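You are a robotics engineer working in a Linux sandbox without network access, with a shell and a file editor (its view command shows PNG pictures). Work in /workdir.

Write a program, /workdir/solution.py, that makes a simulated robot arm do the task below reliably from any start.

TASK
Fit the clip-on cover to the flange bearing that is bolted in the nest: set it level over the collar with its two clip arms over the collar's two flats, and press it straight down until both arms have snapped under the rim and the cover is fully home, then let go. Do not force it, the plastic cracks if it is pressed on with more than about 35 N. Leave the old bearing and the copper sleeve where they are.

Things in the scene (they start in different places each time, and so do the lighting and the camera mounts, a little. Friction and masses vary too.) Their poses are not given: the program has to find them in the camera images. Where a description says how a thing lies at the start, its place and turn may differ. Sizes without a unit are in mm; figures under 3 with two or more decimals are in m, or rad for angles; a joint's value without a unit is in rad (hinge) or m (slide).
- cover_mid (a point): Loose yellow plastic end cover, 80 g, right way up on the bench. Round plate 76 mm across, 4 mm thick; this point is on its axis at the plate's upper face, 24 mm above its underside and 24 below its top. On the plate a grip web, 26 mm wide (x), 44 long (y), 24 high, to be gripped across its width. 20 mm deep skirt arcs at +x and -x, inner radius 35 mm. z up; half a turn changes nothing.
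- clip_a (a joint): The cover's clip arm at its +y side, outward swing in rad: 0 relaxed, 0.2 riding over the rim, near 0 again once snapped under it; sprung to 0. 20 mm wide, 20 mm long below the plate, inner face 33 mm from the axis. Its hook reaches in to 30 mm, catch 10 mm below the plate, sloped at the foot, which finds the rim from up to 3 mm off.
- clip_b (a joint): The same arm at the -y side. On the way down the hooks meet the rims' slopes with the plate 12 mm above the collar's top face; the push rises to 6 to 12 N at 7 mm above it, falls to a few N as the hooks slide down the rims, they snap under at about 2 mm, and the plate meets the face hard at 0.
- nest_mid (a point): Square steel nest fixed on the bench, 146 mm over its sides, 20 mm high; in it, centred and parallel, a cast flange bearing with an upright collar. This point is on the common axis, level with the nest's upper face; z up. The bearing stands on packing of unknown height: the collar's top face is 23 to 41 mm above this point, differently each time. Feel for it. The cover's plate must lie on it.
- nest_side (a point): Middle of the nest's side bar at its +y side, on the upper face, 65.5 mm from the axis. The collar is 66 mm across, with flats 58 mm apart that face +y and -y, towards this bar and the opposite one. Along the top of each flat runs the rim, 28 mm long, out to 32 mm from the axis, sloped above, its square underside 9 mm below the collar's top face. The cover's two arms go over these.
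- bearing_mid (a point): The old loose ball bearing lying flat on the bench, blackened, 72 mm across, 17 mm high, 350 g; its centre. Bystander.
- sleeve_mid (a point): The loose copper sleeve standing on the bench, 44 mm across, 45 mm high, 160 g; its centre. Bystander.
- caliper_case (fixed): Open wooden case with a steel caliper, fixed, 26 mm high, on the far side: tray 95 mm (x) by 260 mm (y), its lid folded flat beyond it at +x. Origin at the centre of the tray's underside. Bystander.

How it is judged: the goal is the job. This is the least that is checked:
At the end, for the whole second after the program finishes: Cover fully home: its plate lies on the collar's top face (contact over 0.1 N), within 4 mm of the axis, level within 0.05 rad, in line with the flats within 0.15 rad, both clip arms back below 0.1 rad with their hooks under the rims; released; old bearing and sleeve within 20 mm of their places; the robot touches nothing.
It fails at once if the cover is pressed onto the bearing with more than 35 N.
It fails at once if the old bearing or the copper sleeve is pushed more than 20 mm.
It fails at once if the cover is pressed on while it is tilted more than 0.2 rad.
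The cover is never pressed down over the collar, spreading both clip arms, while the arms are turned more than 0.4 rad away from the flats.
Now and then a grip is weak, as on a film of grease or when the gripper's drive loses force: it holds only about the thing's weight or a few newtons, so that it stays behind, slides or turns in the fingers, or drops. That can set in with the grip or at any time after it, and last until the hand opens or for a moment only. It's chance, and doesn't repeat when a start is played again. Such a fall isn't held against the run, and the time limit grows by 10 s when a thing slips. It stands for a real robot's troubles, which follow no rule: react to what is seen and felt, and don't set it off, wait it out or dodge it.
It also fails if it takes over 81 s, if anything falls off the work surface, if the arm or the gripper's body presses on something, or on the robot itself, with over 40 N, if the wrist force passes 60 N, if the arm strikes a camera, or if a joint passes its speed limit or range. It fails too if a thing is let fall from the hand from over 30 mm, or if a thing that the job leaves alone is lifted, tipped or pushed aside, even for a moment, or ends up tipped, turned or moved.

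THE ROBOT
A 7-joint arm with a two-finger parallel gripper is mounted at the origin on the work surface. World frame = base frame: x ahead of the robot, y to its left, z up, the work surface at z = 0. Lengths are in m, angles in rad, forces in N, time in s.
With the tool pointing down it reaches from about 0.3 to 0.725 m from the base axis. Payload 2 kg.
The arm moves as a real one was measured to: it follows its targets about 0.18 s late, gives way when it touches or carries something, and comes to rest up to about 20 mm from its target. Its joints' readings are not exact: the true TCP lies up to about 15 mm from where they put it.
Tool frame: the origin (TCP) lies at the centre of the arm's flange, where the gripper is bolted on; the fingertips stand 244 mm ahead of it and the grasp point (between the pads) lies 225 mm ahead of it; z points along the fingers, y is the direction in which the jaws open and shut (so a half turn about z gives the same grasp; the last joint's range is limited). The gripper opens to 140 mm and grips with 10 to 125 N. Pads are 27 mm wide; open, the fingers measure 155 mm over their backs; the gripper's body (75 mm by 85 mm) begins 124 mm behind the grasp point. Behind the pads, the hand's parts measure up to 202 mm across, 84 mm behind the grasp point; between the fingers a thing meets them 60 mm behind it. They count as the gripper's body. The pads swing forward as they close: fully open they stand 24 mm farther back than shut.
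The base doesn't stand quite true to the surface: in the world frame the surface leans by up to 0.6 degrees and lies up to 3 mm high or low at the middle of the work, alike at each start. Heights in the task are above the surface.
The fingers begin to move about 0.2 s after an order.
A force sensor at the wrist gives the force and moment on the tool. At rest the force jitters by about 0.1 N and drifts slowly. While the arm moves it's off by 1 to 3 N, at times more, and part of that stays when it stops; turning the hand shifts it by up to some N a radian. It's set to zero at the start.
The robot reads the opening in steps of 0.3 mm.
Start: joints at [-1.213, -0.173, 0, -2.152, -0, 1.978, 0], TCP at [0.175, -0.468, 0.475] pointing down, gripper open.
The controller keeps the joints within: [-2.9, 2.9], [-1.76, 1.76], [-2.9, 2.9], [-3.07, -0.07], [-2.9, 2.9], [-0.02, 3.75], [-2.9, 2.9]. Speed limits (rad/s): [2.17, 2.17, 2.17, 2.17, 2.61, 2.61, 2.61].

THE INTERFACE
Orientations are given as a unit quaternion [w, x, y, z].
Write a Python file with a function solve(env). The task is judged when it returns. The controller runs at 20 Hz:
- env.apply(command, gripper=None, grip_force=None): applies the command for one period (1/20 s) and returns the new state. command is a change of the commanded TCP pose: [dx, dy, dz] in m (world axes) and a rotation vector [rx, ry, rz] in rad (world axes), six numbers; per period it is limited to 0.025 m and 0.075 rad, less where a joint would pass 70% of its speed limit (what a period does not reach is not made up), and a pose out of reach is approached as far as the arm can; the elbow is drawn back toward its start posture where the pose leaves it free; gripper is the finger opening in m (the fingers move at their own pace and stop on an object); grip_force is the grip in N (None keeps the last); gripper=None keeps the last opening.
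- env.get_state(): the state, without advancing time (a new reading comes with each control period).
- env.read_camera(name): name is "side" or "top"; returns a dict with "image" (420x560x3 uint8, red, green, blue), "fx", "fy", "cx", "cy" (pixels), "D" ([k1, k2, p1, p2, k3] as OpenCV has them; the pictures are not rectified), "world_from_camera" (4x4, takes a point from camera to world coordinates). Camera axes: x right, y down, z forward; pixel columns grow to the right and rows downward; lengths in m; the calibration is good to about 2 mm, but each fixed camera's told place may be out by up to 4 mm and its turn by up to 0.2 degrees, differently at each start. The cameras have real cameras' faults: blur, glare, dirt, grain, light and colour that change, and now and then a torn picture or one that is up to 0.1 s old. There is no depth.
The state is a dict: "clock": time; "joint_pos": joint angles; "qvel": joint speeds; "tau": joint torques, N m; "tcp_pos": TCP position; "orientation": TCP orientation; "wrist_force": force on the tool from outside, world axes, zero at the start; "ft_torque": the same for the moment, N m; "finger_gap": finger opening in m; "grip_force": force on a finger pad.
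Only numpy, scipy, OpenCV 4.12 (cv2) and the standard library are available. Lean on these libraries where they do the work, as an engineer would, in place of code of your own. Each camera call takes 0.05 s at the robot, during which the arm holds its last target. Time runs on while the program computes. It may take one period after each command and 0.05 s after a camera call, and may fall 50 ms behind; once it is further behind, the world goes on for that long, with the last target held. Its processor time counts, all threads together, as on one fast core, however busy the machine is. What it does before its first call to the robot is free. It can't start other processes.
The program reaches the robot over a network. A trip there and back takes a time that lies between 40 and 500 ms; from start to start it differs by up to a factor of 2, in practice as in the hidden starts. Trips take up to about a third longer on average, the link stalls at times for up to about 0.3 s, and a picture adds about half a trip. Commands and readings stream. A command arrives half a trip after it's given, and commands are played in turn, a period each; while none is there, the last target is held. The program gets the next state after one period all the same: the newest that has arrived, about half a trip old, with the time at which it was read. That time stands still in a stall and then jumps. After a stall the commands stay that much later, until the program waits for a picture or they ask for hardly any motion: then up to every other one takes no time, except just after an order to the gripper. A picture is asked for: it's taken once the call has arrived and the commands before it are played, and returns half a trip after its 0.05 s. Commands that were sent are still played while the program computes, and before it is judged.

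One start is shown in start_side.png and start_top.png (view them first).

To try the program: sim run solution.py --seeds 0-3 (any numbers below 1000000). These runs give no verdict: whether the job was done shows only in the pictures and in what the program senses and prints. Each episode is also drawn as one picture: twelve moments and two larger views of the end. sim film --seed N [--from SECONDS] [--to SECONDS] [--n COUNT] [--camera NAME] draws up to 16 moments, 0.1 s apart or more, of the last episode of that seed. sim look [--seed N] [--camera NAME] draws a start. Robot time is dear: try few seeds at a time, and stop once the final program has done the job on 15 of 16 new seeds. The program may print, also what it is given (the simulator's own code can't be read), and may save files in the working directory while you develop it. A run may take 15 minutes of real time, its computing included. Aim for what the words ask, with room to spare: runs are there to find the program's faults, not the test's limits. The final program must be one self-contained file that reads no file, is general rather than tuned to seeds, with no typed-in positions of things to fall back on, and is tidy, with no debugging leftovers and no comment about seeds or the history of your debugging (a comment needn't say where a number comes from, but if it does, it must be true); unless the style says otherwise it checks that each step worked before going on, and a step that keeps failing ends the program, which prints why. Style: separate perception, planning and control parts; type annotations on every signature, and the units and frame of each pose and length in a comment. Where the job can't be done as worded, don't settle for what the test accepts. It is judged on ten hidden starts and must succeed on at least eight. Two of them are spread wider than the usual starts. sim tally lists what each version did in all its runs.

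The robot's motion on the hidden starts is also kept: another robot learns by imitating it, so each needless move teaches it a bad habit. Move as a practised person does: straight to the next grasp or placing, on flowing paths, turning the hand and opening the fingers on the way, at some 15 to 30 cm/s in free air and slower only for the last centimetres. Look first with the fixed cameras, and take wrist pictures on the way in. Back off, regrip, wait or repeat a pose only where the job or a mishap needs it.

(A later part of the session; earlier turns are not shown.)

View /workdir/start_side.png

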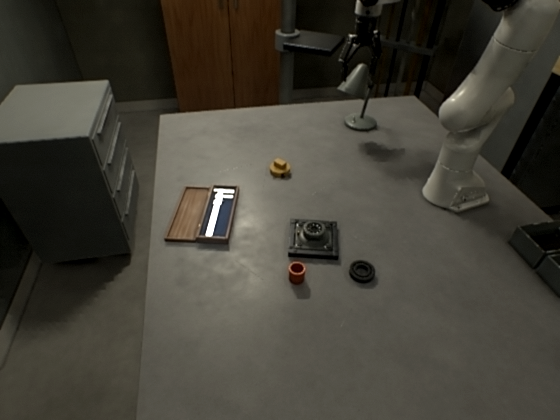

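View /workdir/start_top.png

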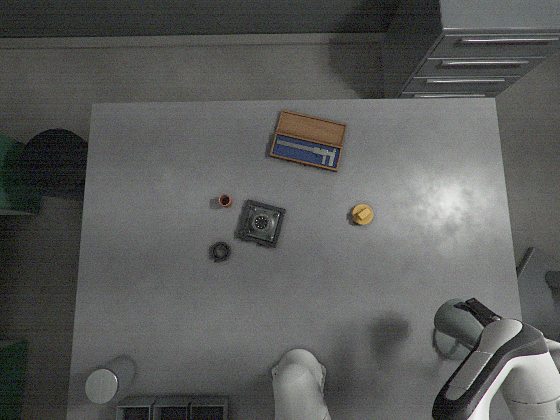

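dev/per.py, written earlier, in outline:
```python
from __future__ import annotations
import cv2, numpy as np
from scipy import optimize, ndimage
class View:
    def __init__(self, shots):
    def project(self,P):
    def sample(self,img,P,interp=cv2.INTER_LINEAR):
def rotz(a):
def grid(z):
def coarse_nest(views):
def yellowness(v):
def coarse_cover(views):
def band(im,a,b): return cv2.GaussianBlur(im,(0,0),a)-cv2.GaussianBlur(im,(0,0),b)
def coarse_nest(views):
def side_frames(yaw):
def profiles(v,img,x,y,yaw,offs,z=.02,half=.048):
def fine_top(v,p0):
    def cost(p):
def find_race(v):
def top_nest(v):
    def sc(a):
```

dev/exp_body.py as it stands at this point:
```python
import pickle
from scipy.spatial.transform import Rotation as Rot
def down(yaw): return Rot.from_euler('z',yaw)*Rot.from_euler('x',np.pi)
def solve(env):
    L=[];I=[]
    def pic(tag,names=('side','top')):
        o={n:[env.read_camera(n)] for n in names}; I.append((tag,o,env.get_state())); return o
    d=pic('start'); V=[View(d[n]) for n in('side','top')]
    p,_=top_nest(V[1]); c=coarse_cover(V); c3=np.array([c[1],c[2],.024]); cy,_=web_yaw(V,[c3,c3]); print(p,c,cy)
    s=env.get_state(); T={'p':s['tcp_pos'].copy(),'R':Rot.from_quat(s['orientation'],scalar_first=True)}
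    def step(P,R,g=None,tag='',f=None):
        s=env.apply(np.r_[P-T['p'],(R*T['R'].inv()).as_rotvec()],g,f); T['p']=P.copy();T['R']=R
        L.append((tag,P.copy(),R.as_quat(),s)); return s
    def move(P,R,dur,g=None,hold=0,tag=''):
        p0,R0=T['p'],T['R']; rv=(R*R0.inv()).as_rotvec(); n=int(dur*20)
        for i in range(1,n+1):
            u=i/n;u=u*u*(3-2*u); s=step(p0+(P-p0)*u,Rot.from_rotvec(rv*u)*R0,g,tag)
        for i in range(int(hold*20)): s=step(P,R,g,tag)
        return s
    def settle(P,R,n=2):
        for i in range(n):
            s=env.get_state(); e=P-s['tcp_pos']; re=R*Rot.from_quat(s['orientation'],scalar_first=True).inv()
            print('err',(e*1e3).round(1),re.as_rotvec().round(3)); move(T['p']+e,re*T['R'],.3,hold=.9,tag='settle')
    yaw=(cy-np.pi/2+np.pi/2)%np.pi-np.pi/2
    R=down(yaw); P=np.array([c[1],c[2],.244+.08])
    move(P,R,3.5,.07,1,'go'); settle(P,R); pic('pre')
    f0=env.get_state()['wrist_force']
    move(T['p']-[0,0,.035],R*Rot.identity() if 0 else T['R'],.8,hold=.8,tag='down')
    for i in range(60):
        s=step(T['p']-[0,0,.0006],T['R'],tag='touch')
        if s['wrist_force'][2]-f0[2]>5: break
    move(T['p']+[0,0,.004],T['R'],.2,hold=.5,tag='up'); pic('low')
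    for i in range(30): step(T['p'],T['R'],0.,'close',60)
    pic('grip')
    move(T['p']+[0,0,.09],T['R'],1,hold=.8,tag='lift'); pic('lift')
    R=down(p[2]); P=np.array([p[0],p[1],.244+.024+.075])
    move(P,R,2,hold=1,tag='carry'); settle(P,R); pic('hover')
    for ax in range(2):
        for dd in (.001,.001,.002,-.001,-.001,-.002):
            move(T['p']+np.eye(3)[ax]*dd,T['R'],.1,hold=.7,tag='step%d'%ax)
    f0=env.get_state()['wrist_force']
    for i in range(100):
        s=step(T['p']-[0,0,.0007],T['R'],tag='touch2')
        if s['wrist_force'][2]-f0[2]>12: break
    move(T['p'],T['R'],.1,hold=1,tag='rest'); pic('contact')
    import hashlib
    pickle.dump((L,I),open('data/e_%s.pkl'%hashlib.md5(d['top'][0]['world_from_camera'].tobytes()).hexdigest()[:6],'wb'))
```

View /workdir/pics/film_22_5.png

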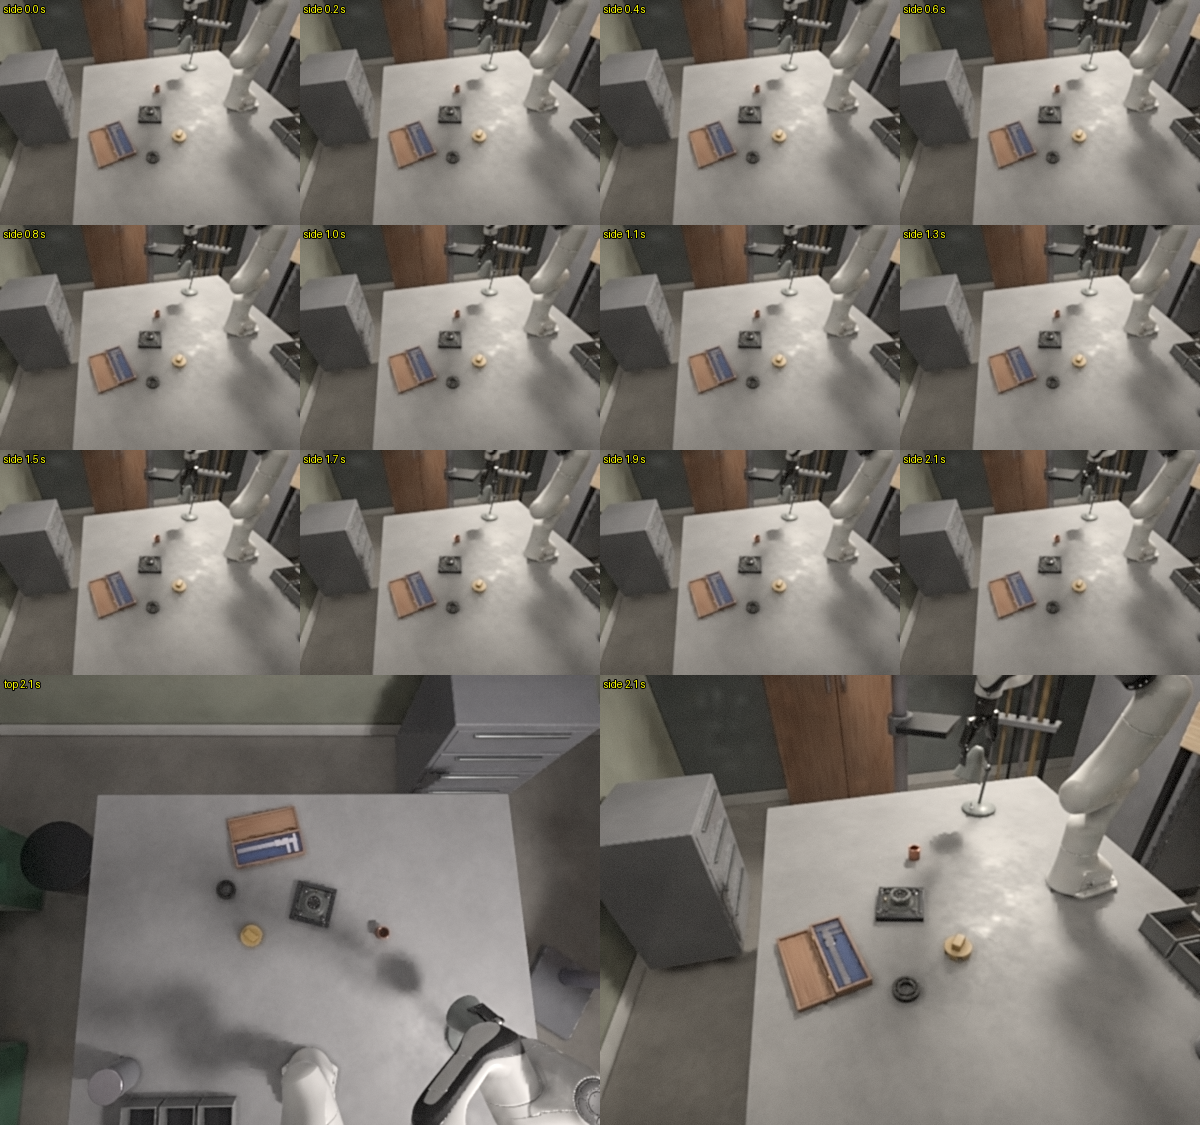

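```bash
cd /workdir; sim film --seed 5 --from 1.7 --to 2.1 --n 4 --camera side;  cat > dev/v2.py <<'E'
import pickle,glob
from per import *
rows=[]
for f in sorted(glob.glob('data/s*.pkl'))[:4]:
    d=pickle.load(open(f,'rb')); V=[View(d[n]) for n in('side','top')]
    o=[]
    for v,(x0,y0) in zip(V,[(300,0),(410,275)]):
        a=cv2.resize((255*(v.image[y0:y0+145,x0:x0+120,::-1]/255)**.7).astype(np.uint8),None,fx=4,fy=4,interpolation=cv2.INTER_CUBIC)
        for z in (0,.1,.2,.253,.475):
            u=(v.project(np.array([.175,-.468,z]))-[x0,y0]+.5)*4; cv2.circle(a,tuple(u.astype(int)),3,(0,0,255),-1)
        o.append(a)
    rows.append(np.vstack(o))
cv2.imwrite('/tmp/f.png',np.hstack(rows))
E
python3 dev/v2.py
```

View /tmp/f.png

```text
picture: /workdir/pics/part_0_5.png
```

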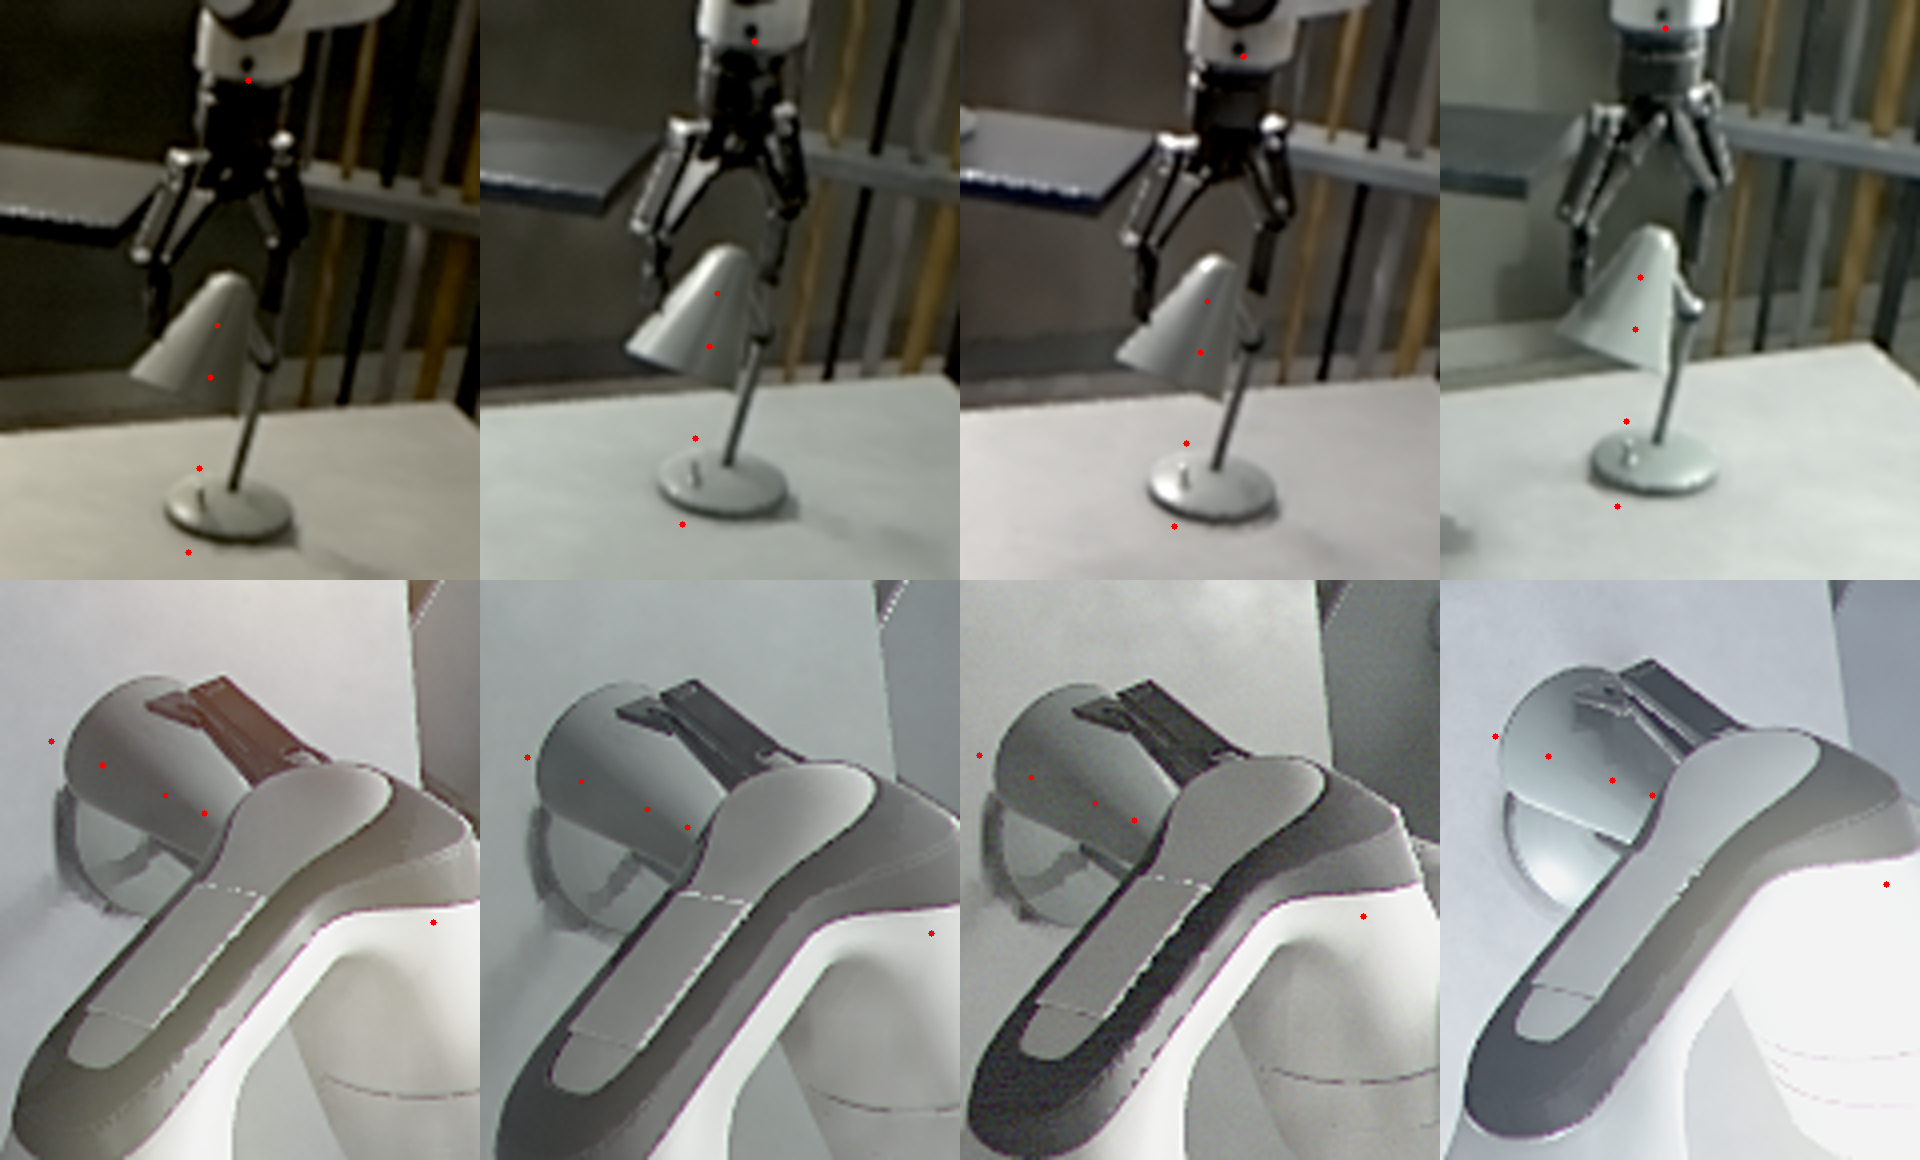

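```bash
cd /workdir; python3 - <<'E'
s=open('dev/exp_body.py').read()
s=s.replace("    move(P,R,3.5,.07,1,'go')","    move(T['p']+[0,0,.09],T['R'],.8,tag='rise'); move(T['p']+[.08,.12,0],T['R'],.8,tag='away')\n    move(P,R,3,.07,1,'go')")
open('dev/exp_body.py','w').write(s)
E
cat dev/per.py dev/exp_body.py > dev/exp.py; sim run dev/exp.py --seeds 5; ls data/e*
```

```text
seed 5: ran (43.68 s, 0.06 s of it while the program computed)
  peaks (forces smoothed over 0.04 s; joint_speed as a share of its limit): {'wrist_N': 14.51, 'joint_speed': 0.29}
  printed:
    [ 0.56343554 -0.02188661 -0.25214548] (np.float32(0.3425641), np.float64(0.45600000000000024), np.float64(0.20600000000000063), np.float32(0.029665092)) 2.443460952792061
    err [6.2 1.5 2.1] [-0.006 -0.009  0.024]
    err [ 0.5  0.3 -0.4] [-0.002  0.002  0.   ]
    err [5.6 0.2 5.4] [ 0.009  0.012 -0.022]
    err [ 0.3  0.1 -0.2] [ 0.002 -0.    -0.   ]
seed 5 drawn, picture: /workdir/pics/film_23_5.png
1 run
data/e_7ecaff.pkl
```

```bash
cd /workdir; cat > dev/plot.py <<'E'
import cv2,numpy as np
def plot(t,panels,fn,tags=None,W=1800,H=190):
    im=np.full((H*len(panels),W,3),255,np.uint8); cols=[(0,0,220),(0,150,0),(220,0,0),(0,150,200),(150,0,150),(0,0,0)]
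    X=60+(t-t[0])/(t[-1]-t[0])*(W-70)
    for k,(name,Y) in enumerate(panels):
        Y=np.asarray(Y,float).reshape(len(t),-1); lo,hi=np.nanmin(Y),np.nanmax(Y)+1e-9
        f=lambda y:k*H+H-8-(y-lo)/(hi-lo)*(H-20)
        st=10**np.floor(np.log10((hi-lo)/2)); st*=2 if (hi-lo)/st>9 else 1
        for g in np.arange(np.ceil(lo/st)*st,hi,st):
            cv2.line(im,(60,int(f(g))),(W,int(f(g))),(225,)*3); cv2.putText(im,'%.4g'%round(g,6),(2,int(f(g))+4),0,.4,(0,0,0))
        for s in range(int(t[0])+1,int(t[-1])+1):
            x=int(np.interp(s,t,X)); cv2.line(im,(x,k*H),(x,k*H+H),(235,)*3)
            if k==len(panels)-1: cv2.putText(im,str(s),(x,k*H+H-2),0,.4,(0,0,0))
        for j in range(Y.shape[1]): cv2.polylines(im,[np.c_[X,f(Y[:,j])].astype(np.int32)],False,cols[j],1,cv2.LINE_AA)
        cv2.putText(im,name,(70,k*H+14),0,.5,(0,0,0)); cv2.line(im,(0,k*H),(W,k*H),(0,0,0))
    if tags:
        for i in range(len(t)):
            if i==0 or tags[i]!=tags[i-1]: cv2.line(im,(int(X[i]),0),(int(X[i]),len(im)),(200,170,170)); cv2.putText(im,tags[i],(int(X[i]),30+12*(i%3)),0,.4,(0,0,0))
    cv2.imwrite(fn,im)
E
cat > dev/a1.py <<'E'
import pickle,sys
from plot import *
from per import *
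from scipy.spatial.transform import Rotation as Rot
L,I=pickle.load(open(sys.argv[1],'rb'))
g=lambda k:np.array([l[3][k] for l in L]); t=g('clock'); P=np.array([l[1] for l in L]); p=g('tcp_pos')
re=(Rot.from_quat(g('orientation'),scalar_first=True)*Rot.from_quat([l[2] for l in L]).inv()).as_rotvec()
tags=[l[0] for l in L]
plot(t,[('p-cmd mm',((p-P)*1e3).clip(-20,20)),('rot err',re.clip(-.05,.05)),('z',np.c_[p[:,2],P[:,2]].clip(0,.36)*1e3),('F',g('wrist_force')),('M',g('ft_torque')),('gap',np.c_[g('finger_gap')*1e3,g('grip_force')])],'/tmp/f.png',tags)
i=tags.index('step0')-3
plot(t[i:],[('xy',np.c_[p[i:,:2]-p[i,:2],P[i:,:2]-P[i,:2]]*1e3),('rot err',re[i:]),('z',np.c_[p[i:,2],P[i:,2]]*1e3),('F',g('wrist_force')[i:]),('M',g('ft_torque')[i:])],'/tmp/g.png',tags[i:])
rows=[]
for tag,o,s in I[1:]:
    tip=s['tcp_pos']+Rot.from_quat(s['orientation'],scalar_first=True).apply([0,0,.244]); print(tag,s['clock'],tip.round(4),s['finger_gap']);r=[]
    for n in o:
        v=View(o[n]); u=v.project(tip); x0,y0=u.astype(int)-[30,35]
        a=cv2.resize((255*(v.image[y0:y0+70,x0:x0+60,::-1]/255)**.8).astype(np.uint8),None,fx=5,fy=5,interpolation=cv2.INTER_CUBIC)
        cv2.circle(a,tuple(((u-[x0,y0]+.5)*5).astype(int)),3,(0,0,255),-1); r.append(a)
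    rows.append(np.vstack(r))
cv2.imwrite('/tmp/h.png',np.hstack(rows))
E
python3 dev/a1.py data/e_7ecaff.pkl
```

View /tmp/f.png

View /tmp/g.png

View /tmp/h.png

```text
pre 9.6 [0.4564 0.2061 0.0799] 0.07002900000000001
low 15.7333 [0.4624 0.2084 0.0167] 0.07002900000000001
grip 18.0667 [0.4675 0.2093 0.0208] 0.023157
lift 20.7 [0.4654 0.2075 0.0968] 0.022878
hover 26.9333 [ 0.5635 -0.0207  0.0991] 0.022878
contact 42.2667 [ 0.5661 -0.0189  0.073 ] 0.022878
```

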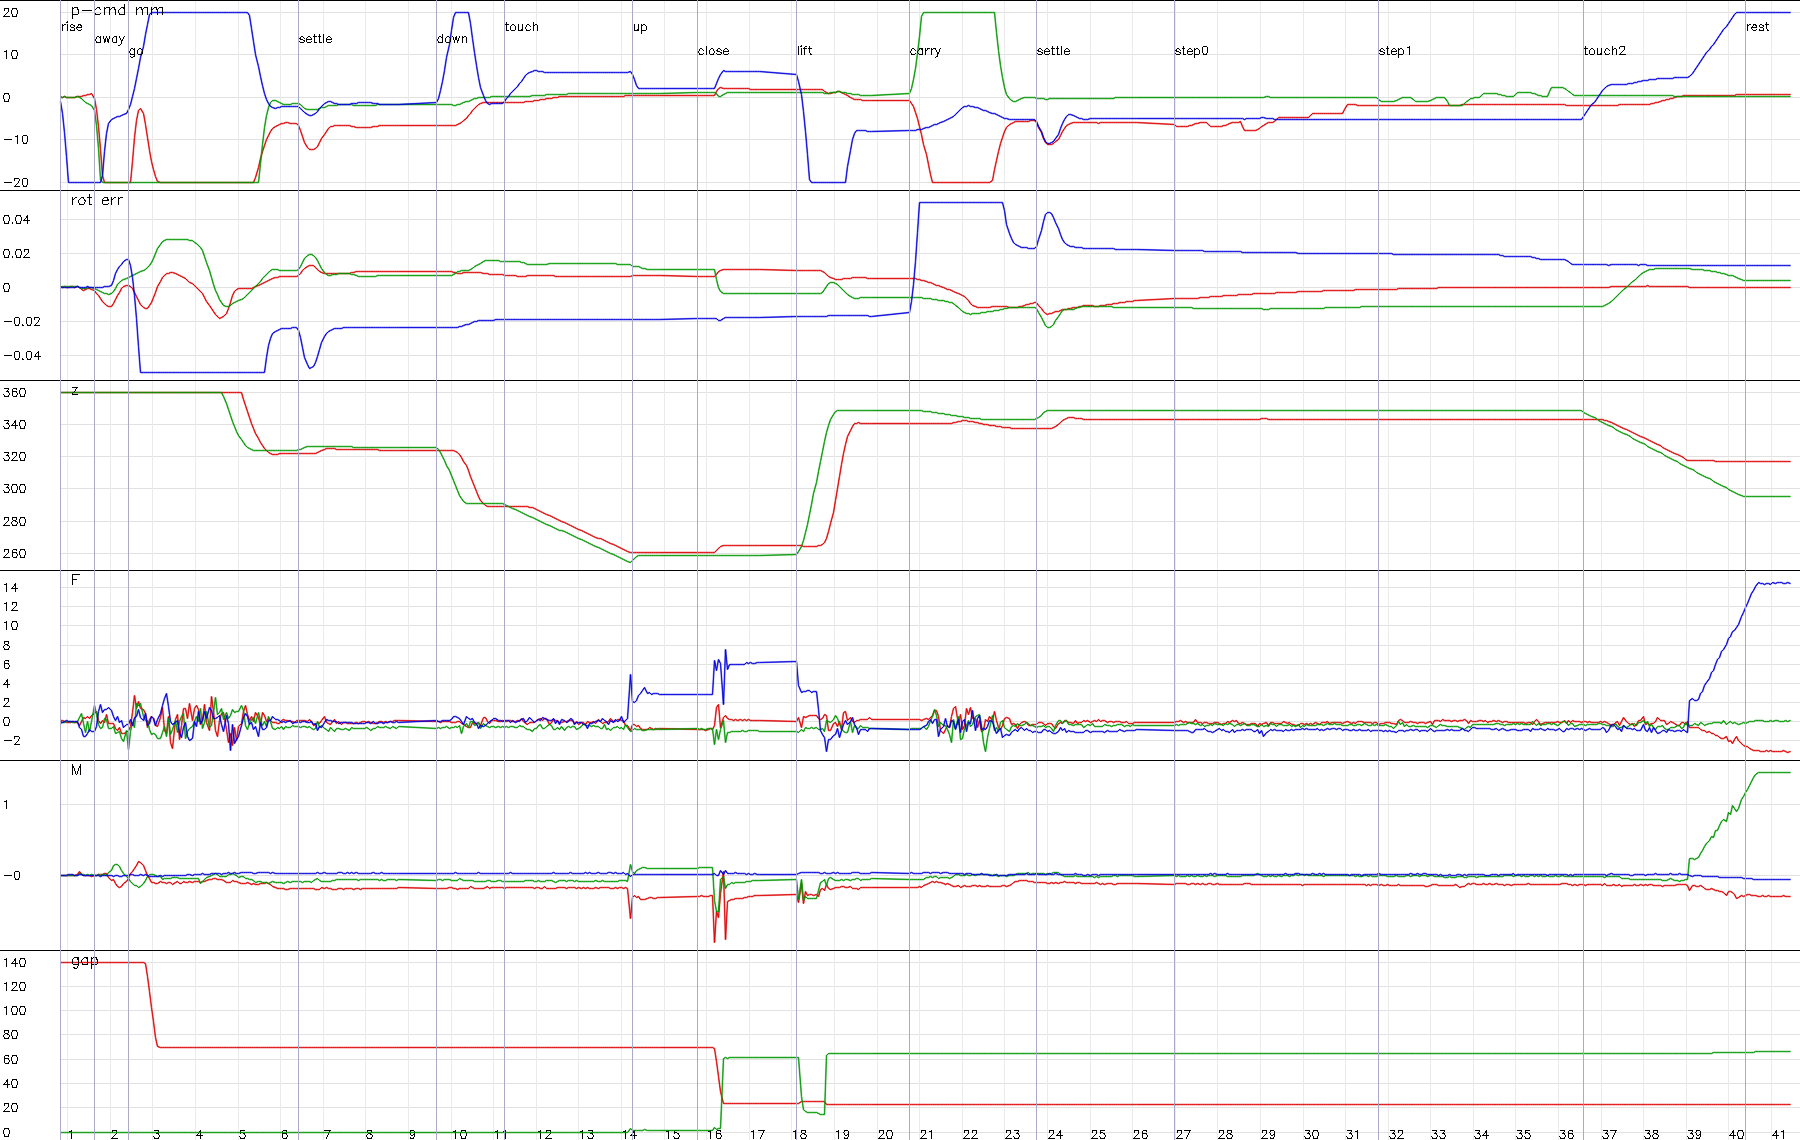

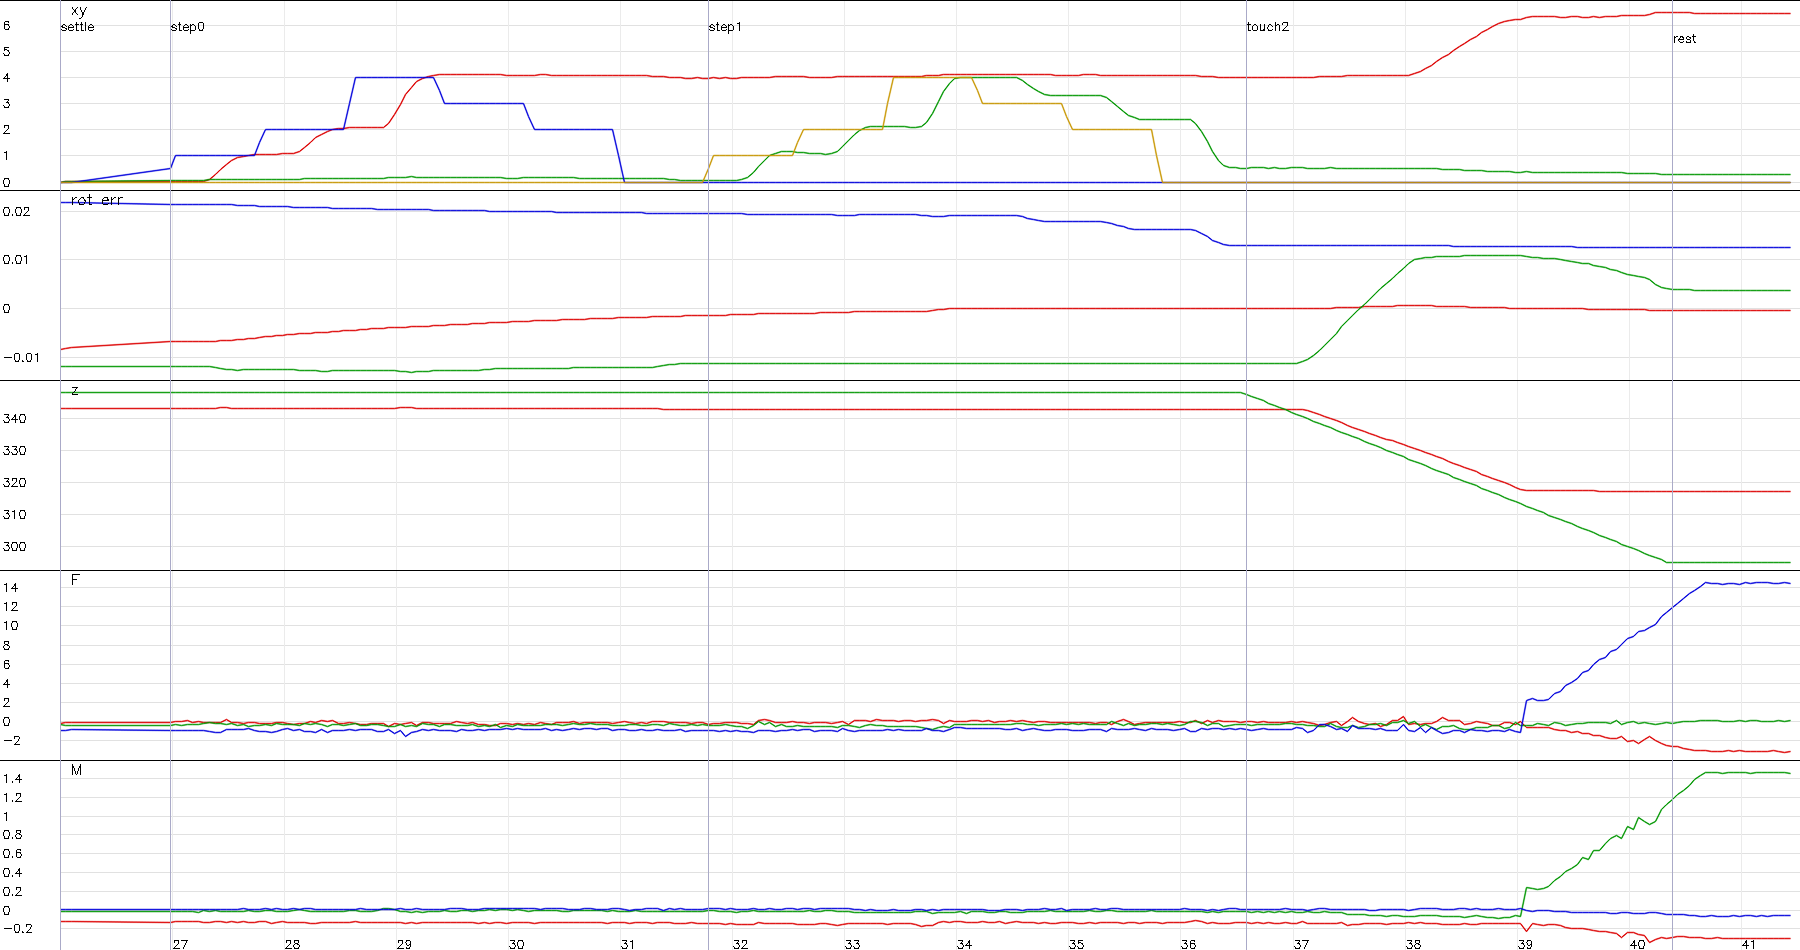

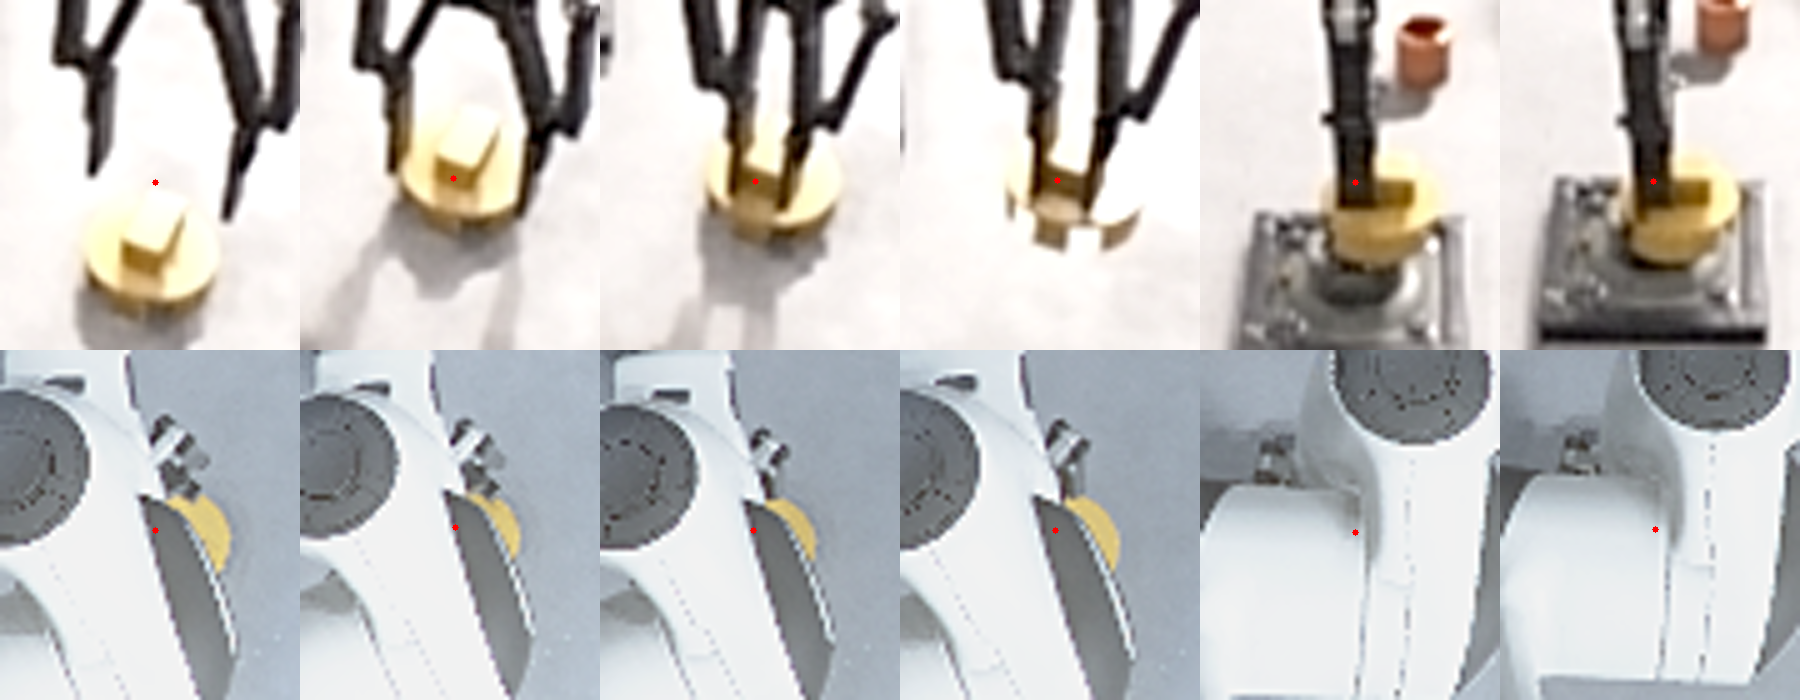

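```bash
cd /workdir; cat > dev/a2.py <<'E'
import pickle,glob
from per import *
np.set_printoptions(linewidth=200,suppress=True,precision=2)
def circ(v,img,c,radii,ang):
    Rr,A=np.meshgrid(radii,ang,indexing='ij'); P=np.dstack([Rr*np.cos(A),Rr*np.sin(A),0*A])+c
    return v.sample(img,P,cv2.INTER_CUBIC)
def edge_pts(v,p):
    # segments: (axis distance, z, side) -> points and image normals
    t=np.linspace(-.06,.06,25); segs=[]
    for R in side_frames(p[2]):
        facing=(v.origin[:2]-p[:2])@R[:2,0]/np.linalg.norm(v.origin[:2]-p[:2])
        for z in ([.02,0.] if facing>.25 else [.02]):
            segs.append(np.c_[0*t+.073,t,0*t+z]@R.T+[p[0],p[1],0])
    return np.array(segs)
def side_nest(v,p):
    img=cv2.GaussianBlur(v.gray,(0,0),.5)
    S=edge_pts(v,p); uv=v.project(S); tg=uv[:,-1]-uv[:,0]; n=np.c_[-tg[:,1],tg[:,0]]; n/=np.linalg.norm(n,axis=1)[:,None]
    offs=np.arange(-7,7.01,.1)
    prof=np.array([cv2.remap(img,(u[None]+offs[:,None,None]*m).astype(np.float32),None,cv2.INTER_CUBIC).mean(1) for u,m in zip(uv,n)])
    g=np.abs(ndimage.gaussian_filter1d(prof,3,axis=1,order=1))*10
    k=np.arange(-14,14.01,.2)*.001; X,Y=np.meshgrid(k,k,indexing='ij')
    c=np.array([p[0],p[1],.02]); du=v.project(np.dstack([X,Y,0*X])+c)-v.project(c)
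    sc=sum(np.interp(du@m,offs,np.sqrt(q+4)) for m,q in zip(n,g))
    i,j=np.unravel_index(sc.argmax(),sc.shape)
    res=[]
    for m,q in zip(n,g):
        o=du[i,j]@m; w=abs(offs-o)<1; res.append((offs[w][q[w].argmax()]-o,q[w].max()))
    return np.array([p[0]+k[i],p[1]+k[j]]),np.array(res)
if __name__=='__main__':
  A=[]
  for f in sorted(glob.glob('data/s*.pkl')):
    d=pickle.load(open(f,'rb')); V=[View(d[n][:2]) for n in('side','top')]
    p,_=top_nest(V[1]); xy,res=side_nest(V[0],p); v=V[0]
    print(f,(xy-p[:2])*1e3,res[:,0],res[:,1].round())
    u=v.project(np.r_[xy,.03]); x0,y0=u.astype(int)-[38,30]; Z=5
    a=v.image[y0:y0+60,x0:x0+76,::-1]; a=cv2.resize(((a/np.percentile(a,98)).clip(0,1)**.7*255).astype(np.uint8),None,fx=Z,fy=Z,interpolation=cv2.INTER_CUBIC)
    for s in edge_pts(v,np.r_[xy,p[2]]):
        for q in v.project(s[::3]): cv2.circle(a,tuple(((q-[x0,y0]+.5)*Z).astype(int)),1,(0,0,255),-1)
    A.append(a)
  cv2.imwrite('/tmp/f.png',np.vstack([np.hstack(A[i:i+5]) for i in range(0,20,5)]))
E
python3 dev/a2.py
```

View /tmp/f.png

```text
data/s00.pkl [-2.4  2.2] [ 0.67 -0.63  0.21 -0.19 -0.39  0.08] [103.  98.  56.  32.  16.  17.]
data/s01.pkl [-14.   13.2] [ 0.14  0.08 -0.5  -0.94  0.96 -0.56] [42. 55. 33. 12. 24. 30.]
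data/s02.pkl [-11.6  14. ] [-0.02  0.45 -0.23  0.27 -0.27] [118.  93.  39.  19.  17.]
data/s03.pkl [ 7.  -2.2] [-0.2  -0.61  0.43 -0.66 -0.33 -0.23] [ 9. 21. 27. 56. 49. 47.]
data/s04.pkl [-11.4   7. ] [ 0.15 -0.11 -0.2   0.71 -0.61] [28. 25. 19. 16. 16.]
data/s05.pkl [3.4 5.6] [-0.39  0.52 -0.58 -0.43 -0.33] [55. 25. 57. 31. 38.]
data/s06.pkl [1.6 9.4] [-0.33  0.4  -0.5  -0.22 -0.3 ] [44.  9. 25. 34. 47.]
data/s07.pkl [-11.2   7.4] [-0.1   0.08 -0.42 -0.38 -0.95] [94. 70. 34. 28. 14.]
data/s08.pkl [-0.8  1.4] [-0.01 -0.5   0.   -0.4  -0.56 -0.21] [22. 43.  9. 22. 43. 37.]
data/s09.pkl [-7.6 -9.2] [-0.23  0.37  0.2  -0.21  0.21  0.13] [ 62.  70.  88. 103.   1.   1.]
data/s10.pkl [-12.8  14. ] [ 0.02  0.36  0.17  0.74 -0.9 ] [44. 36. 10. 12. 14.]
data/s11.pkl [-11.2  -4.4] [-0.06  0.3  -0.39 -0.51 -0.96] [84. 57. 76. 22.  1.]
data/s12.pkl [ 3.4 -1.4] [ 0.21 -0.01 -0.51  0.31 -0.41] [24. 14. 25. 23. 29.]
data/s13.pkl [ 7.2 -7.2] [-0.89 -0.03 -0.44  0.   -0.58] [ 3. 40. 20. 37. 23.]
data/s14.pkl [-8.2 -6.4] [-0.28  0.42  0.11 -0.5  -0.69 -0.23] [60. 62. 90. 41.  2. 14.]
data/s15.pkl [-1.   4.4] [-0.04  0.01 -0.38 -0.3   0.3  -0.4 ] [ 9. 21. 23. 21. 23. 14.]
data/s16.pkl [7.2 3.2] [-0.31  0.03 -0.47 -0.44 -0.32] [25. 11. 24. 26. 36.]
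data/s17.pkl [ 5.8 -5. ] [-0.04 -0.1  -0.5  -0.02 -0.49] [26. 14. 25. 28. 37.]
data/s18.pkl [-11.2  12.8] [ 0.    0.12 -0.17  0.5  -0.32] [67. 53. 33.  5.  9.]
data/s19.pkl [-10.4  10.8] [-0.12 -0.02 -0.51  0.11 -0.99 -0.81] [61. 68. 29. 20. 25. 23.]
```

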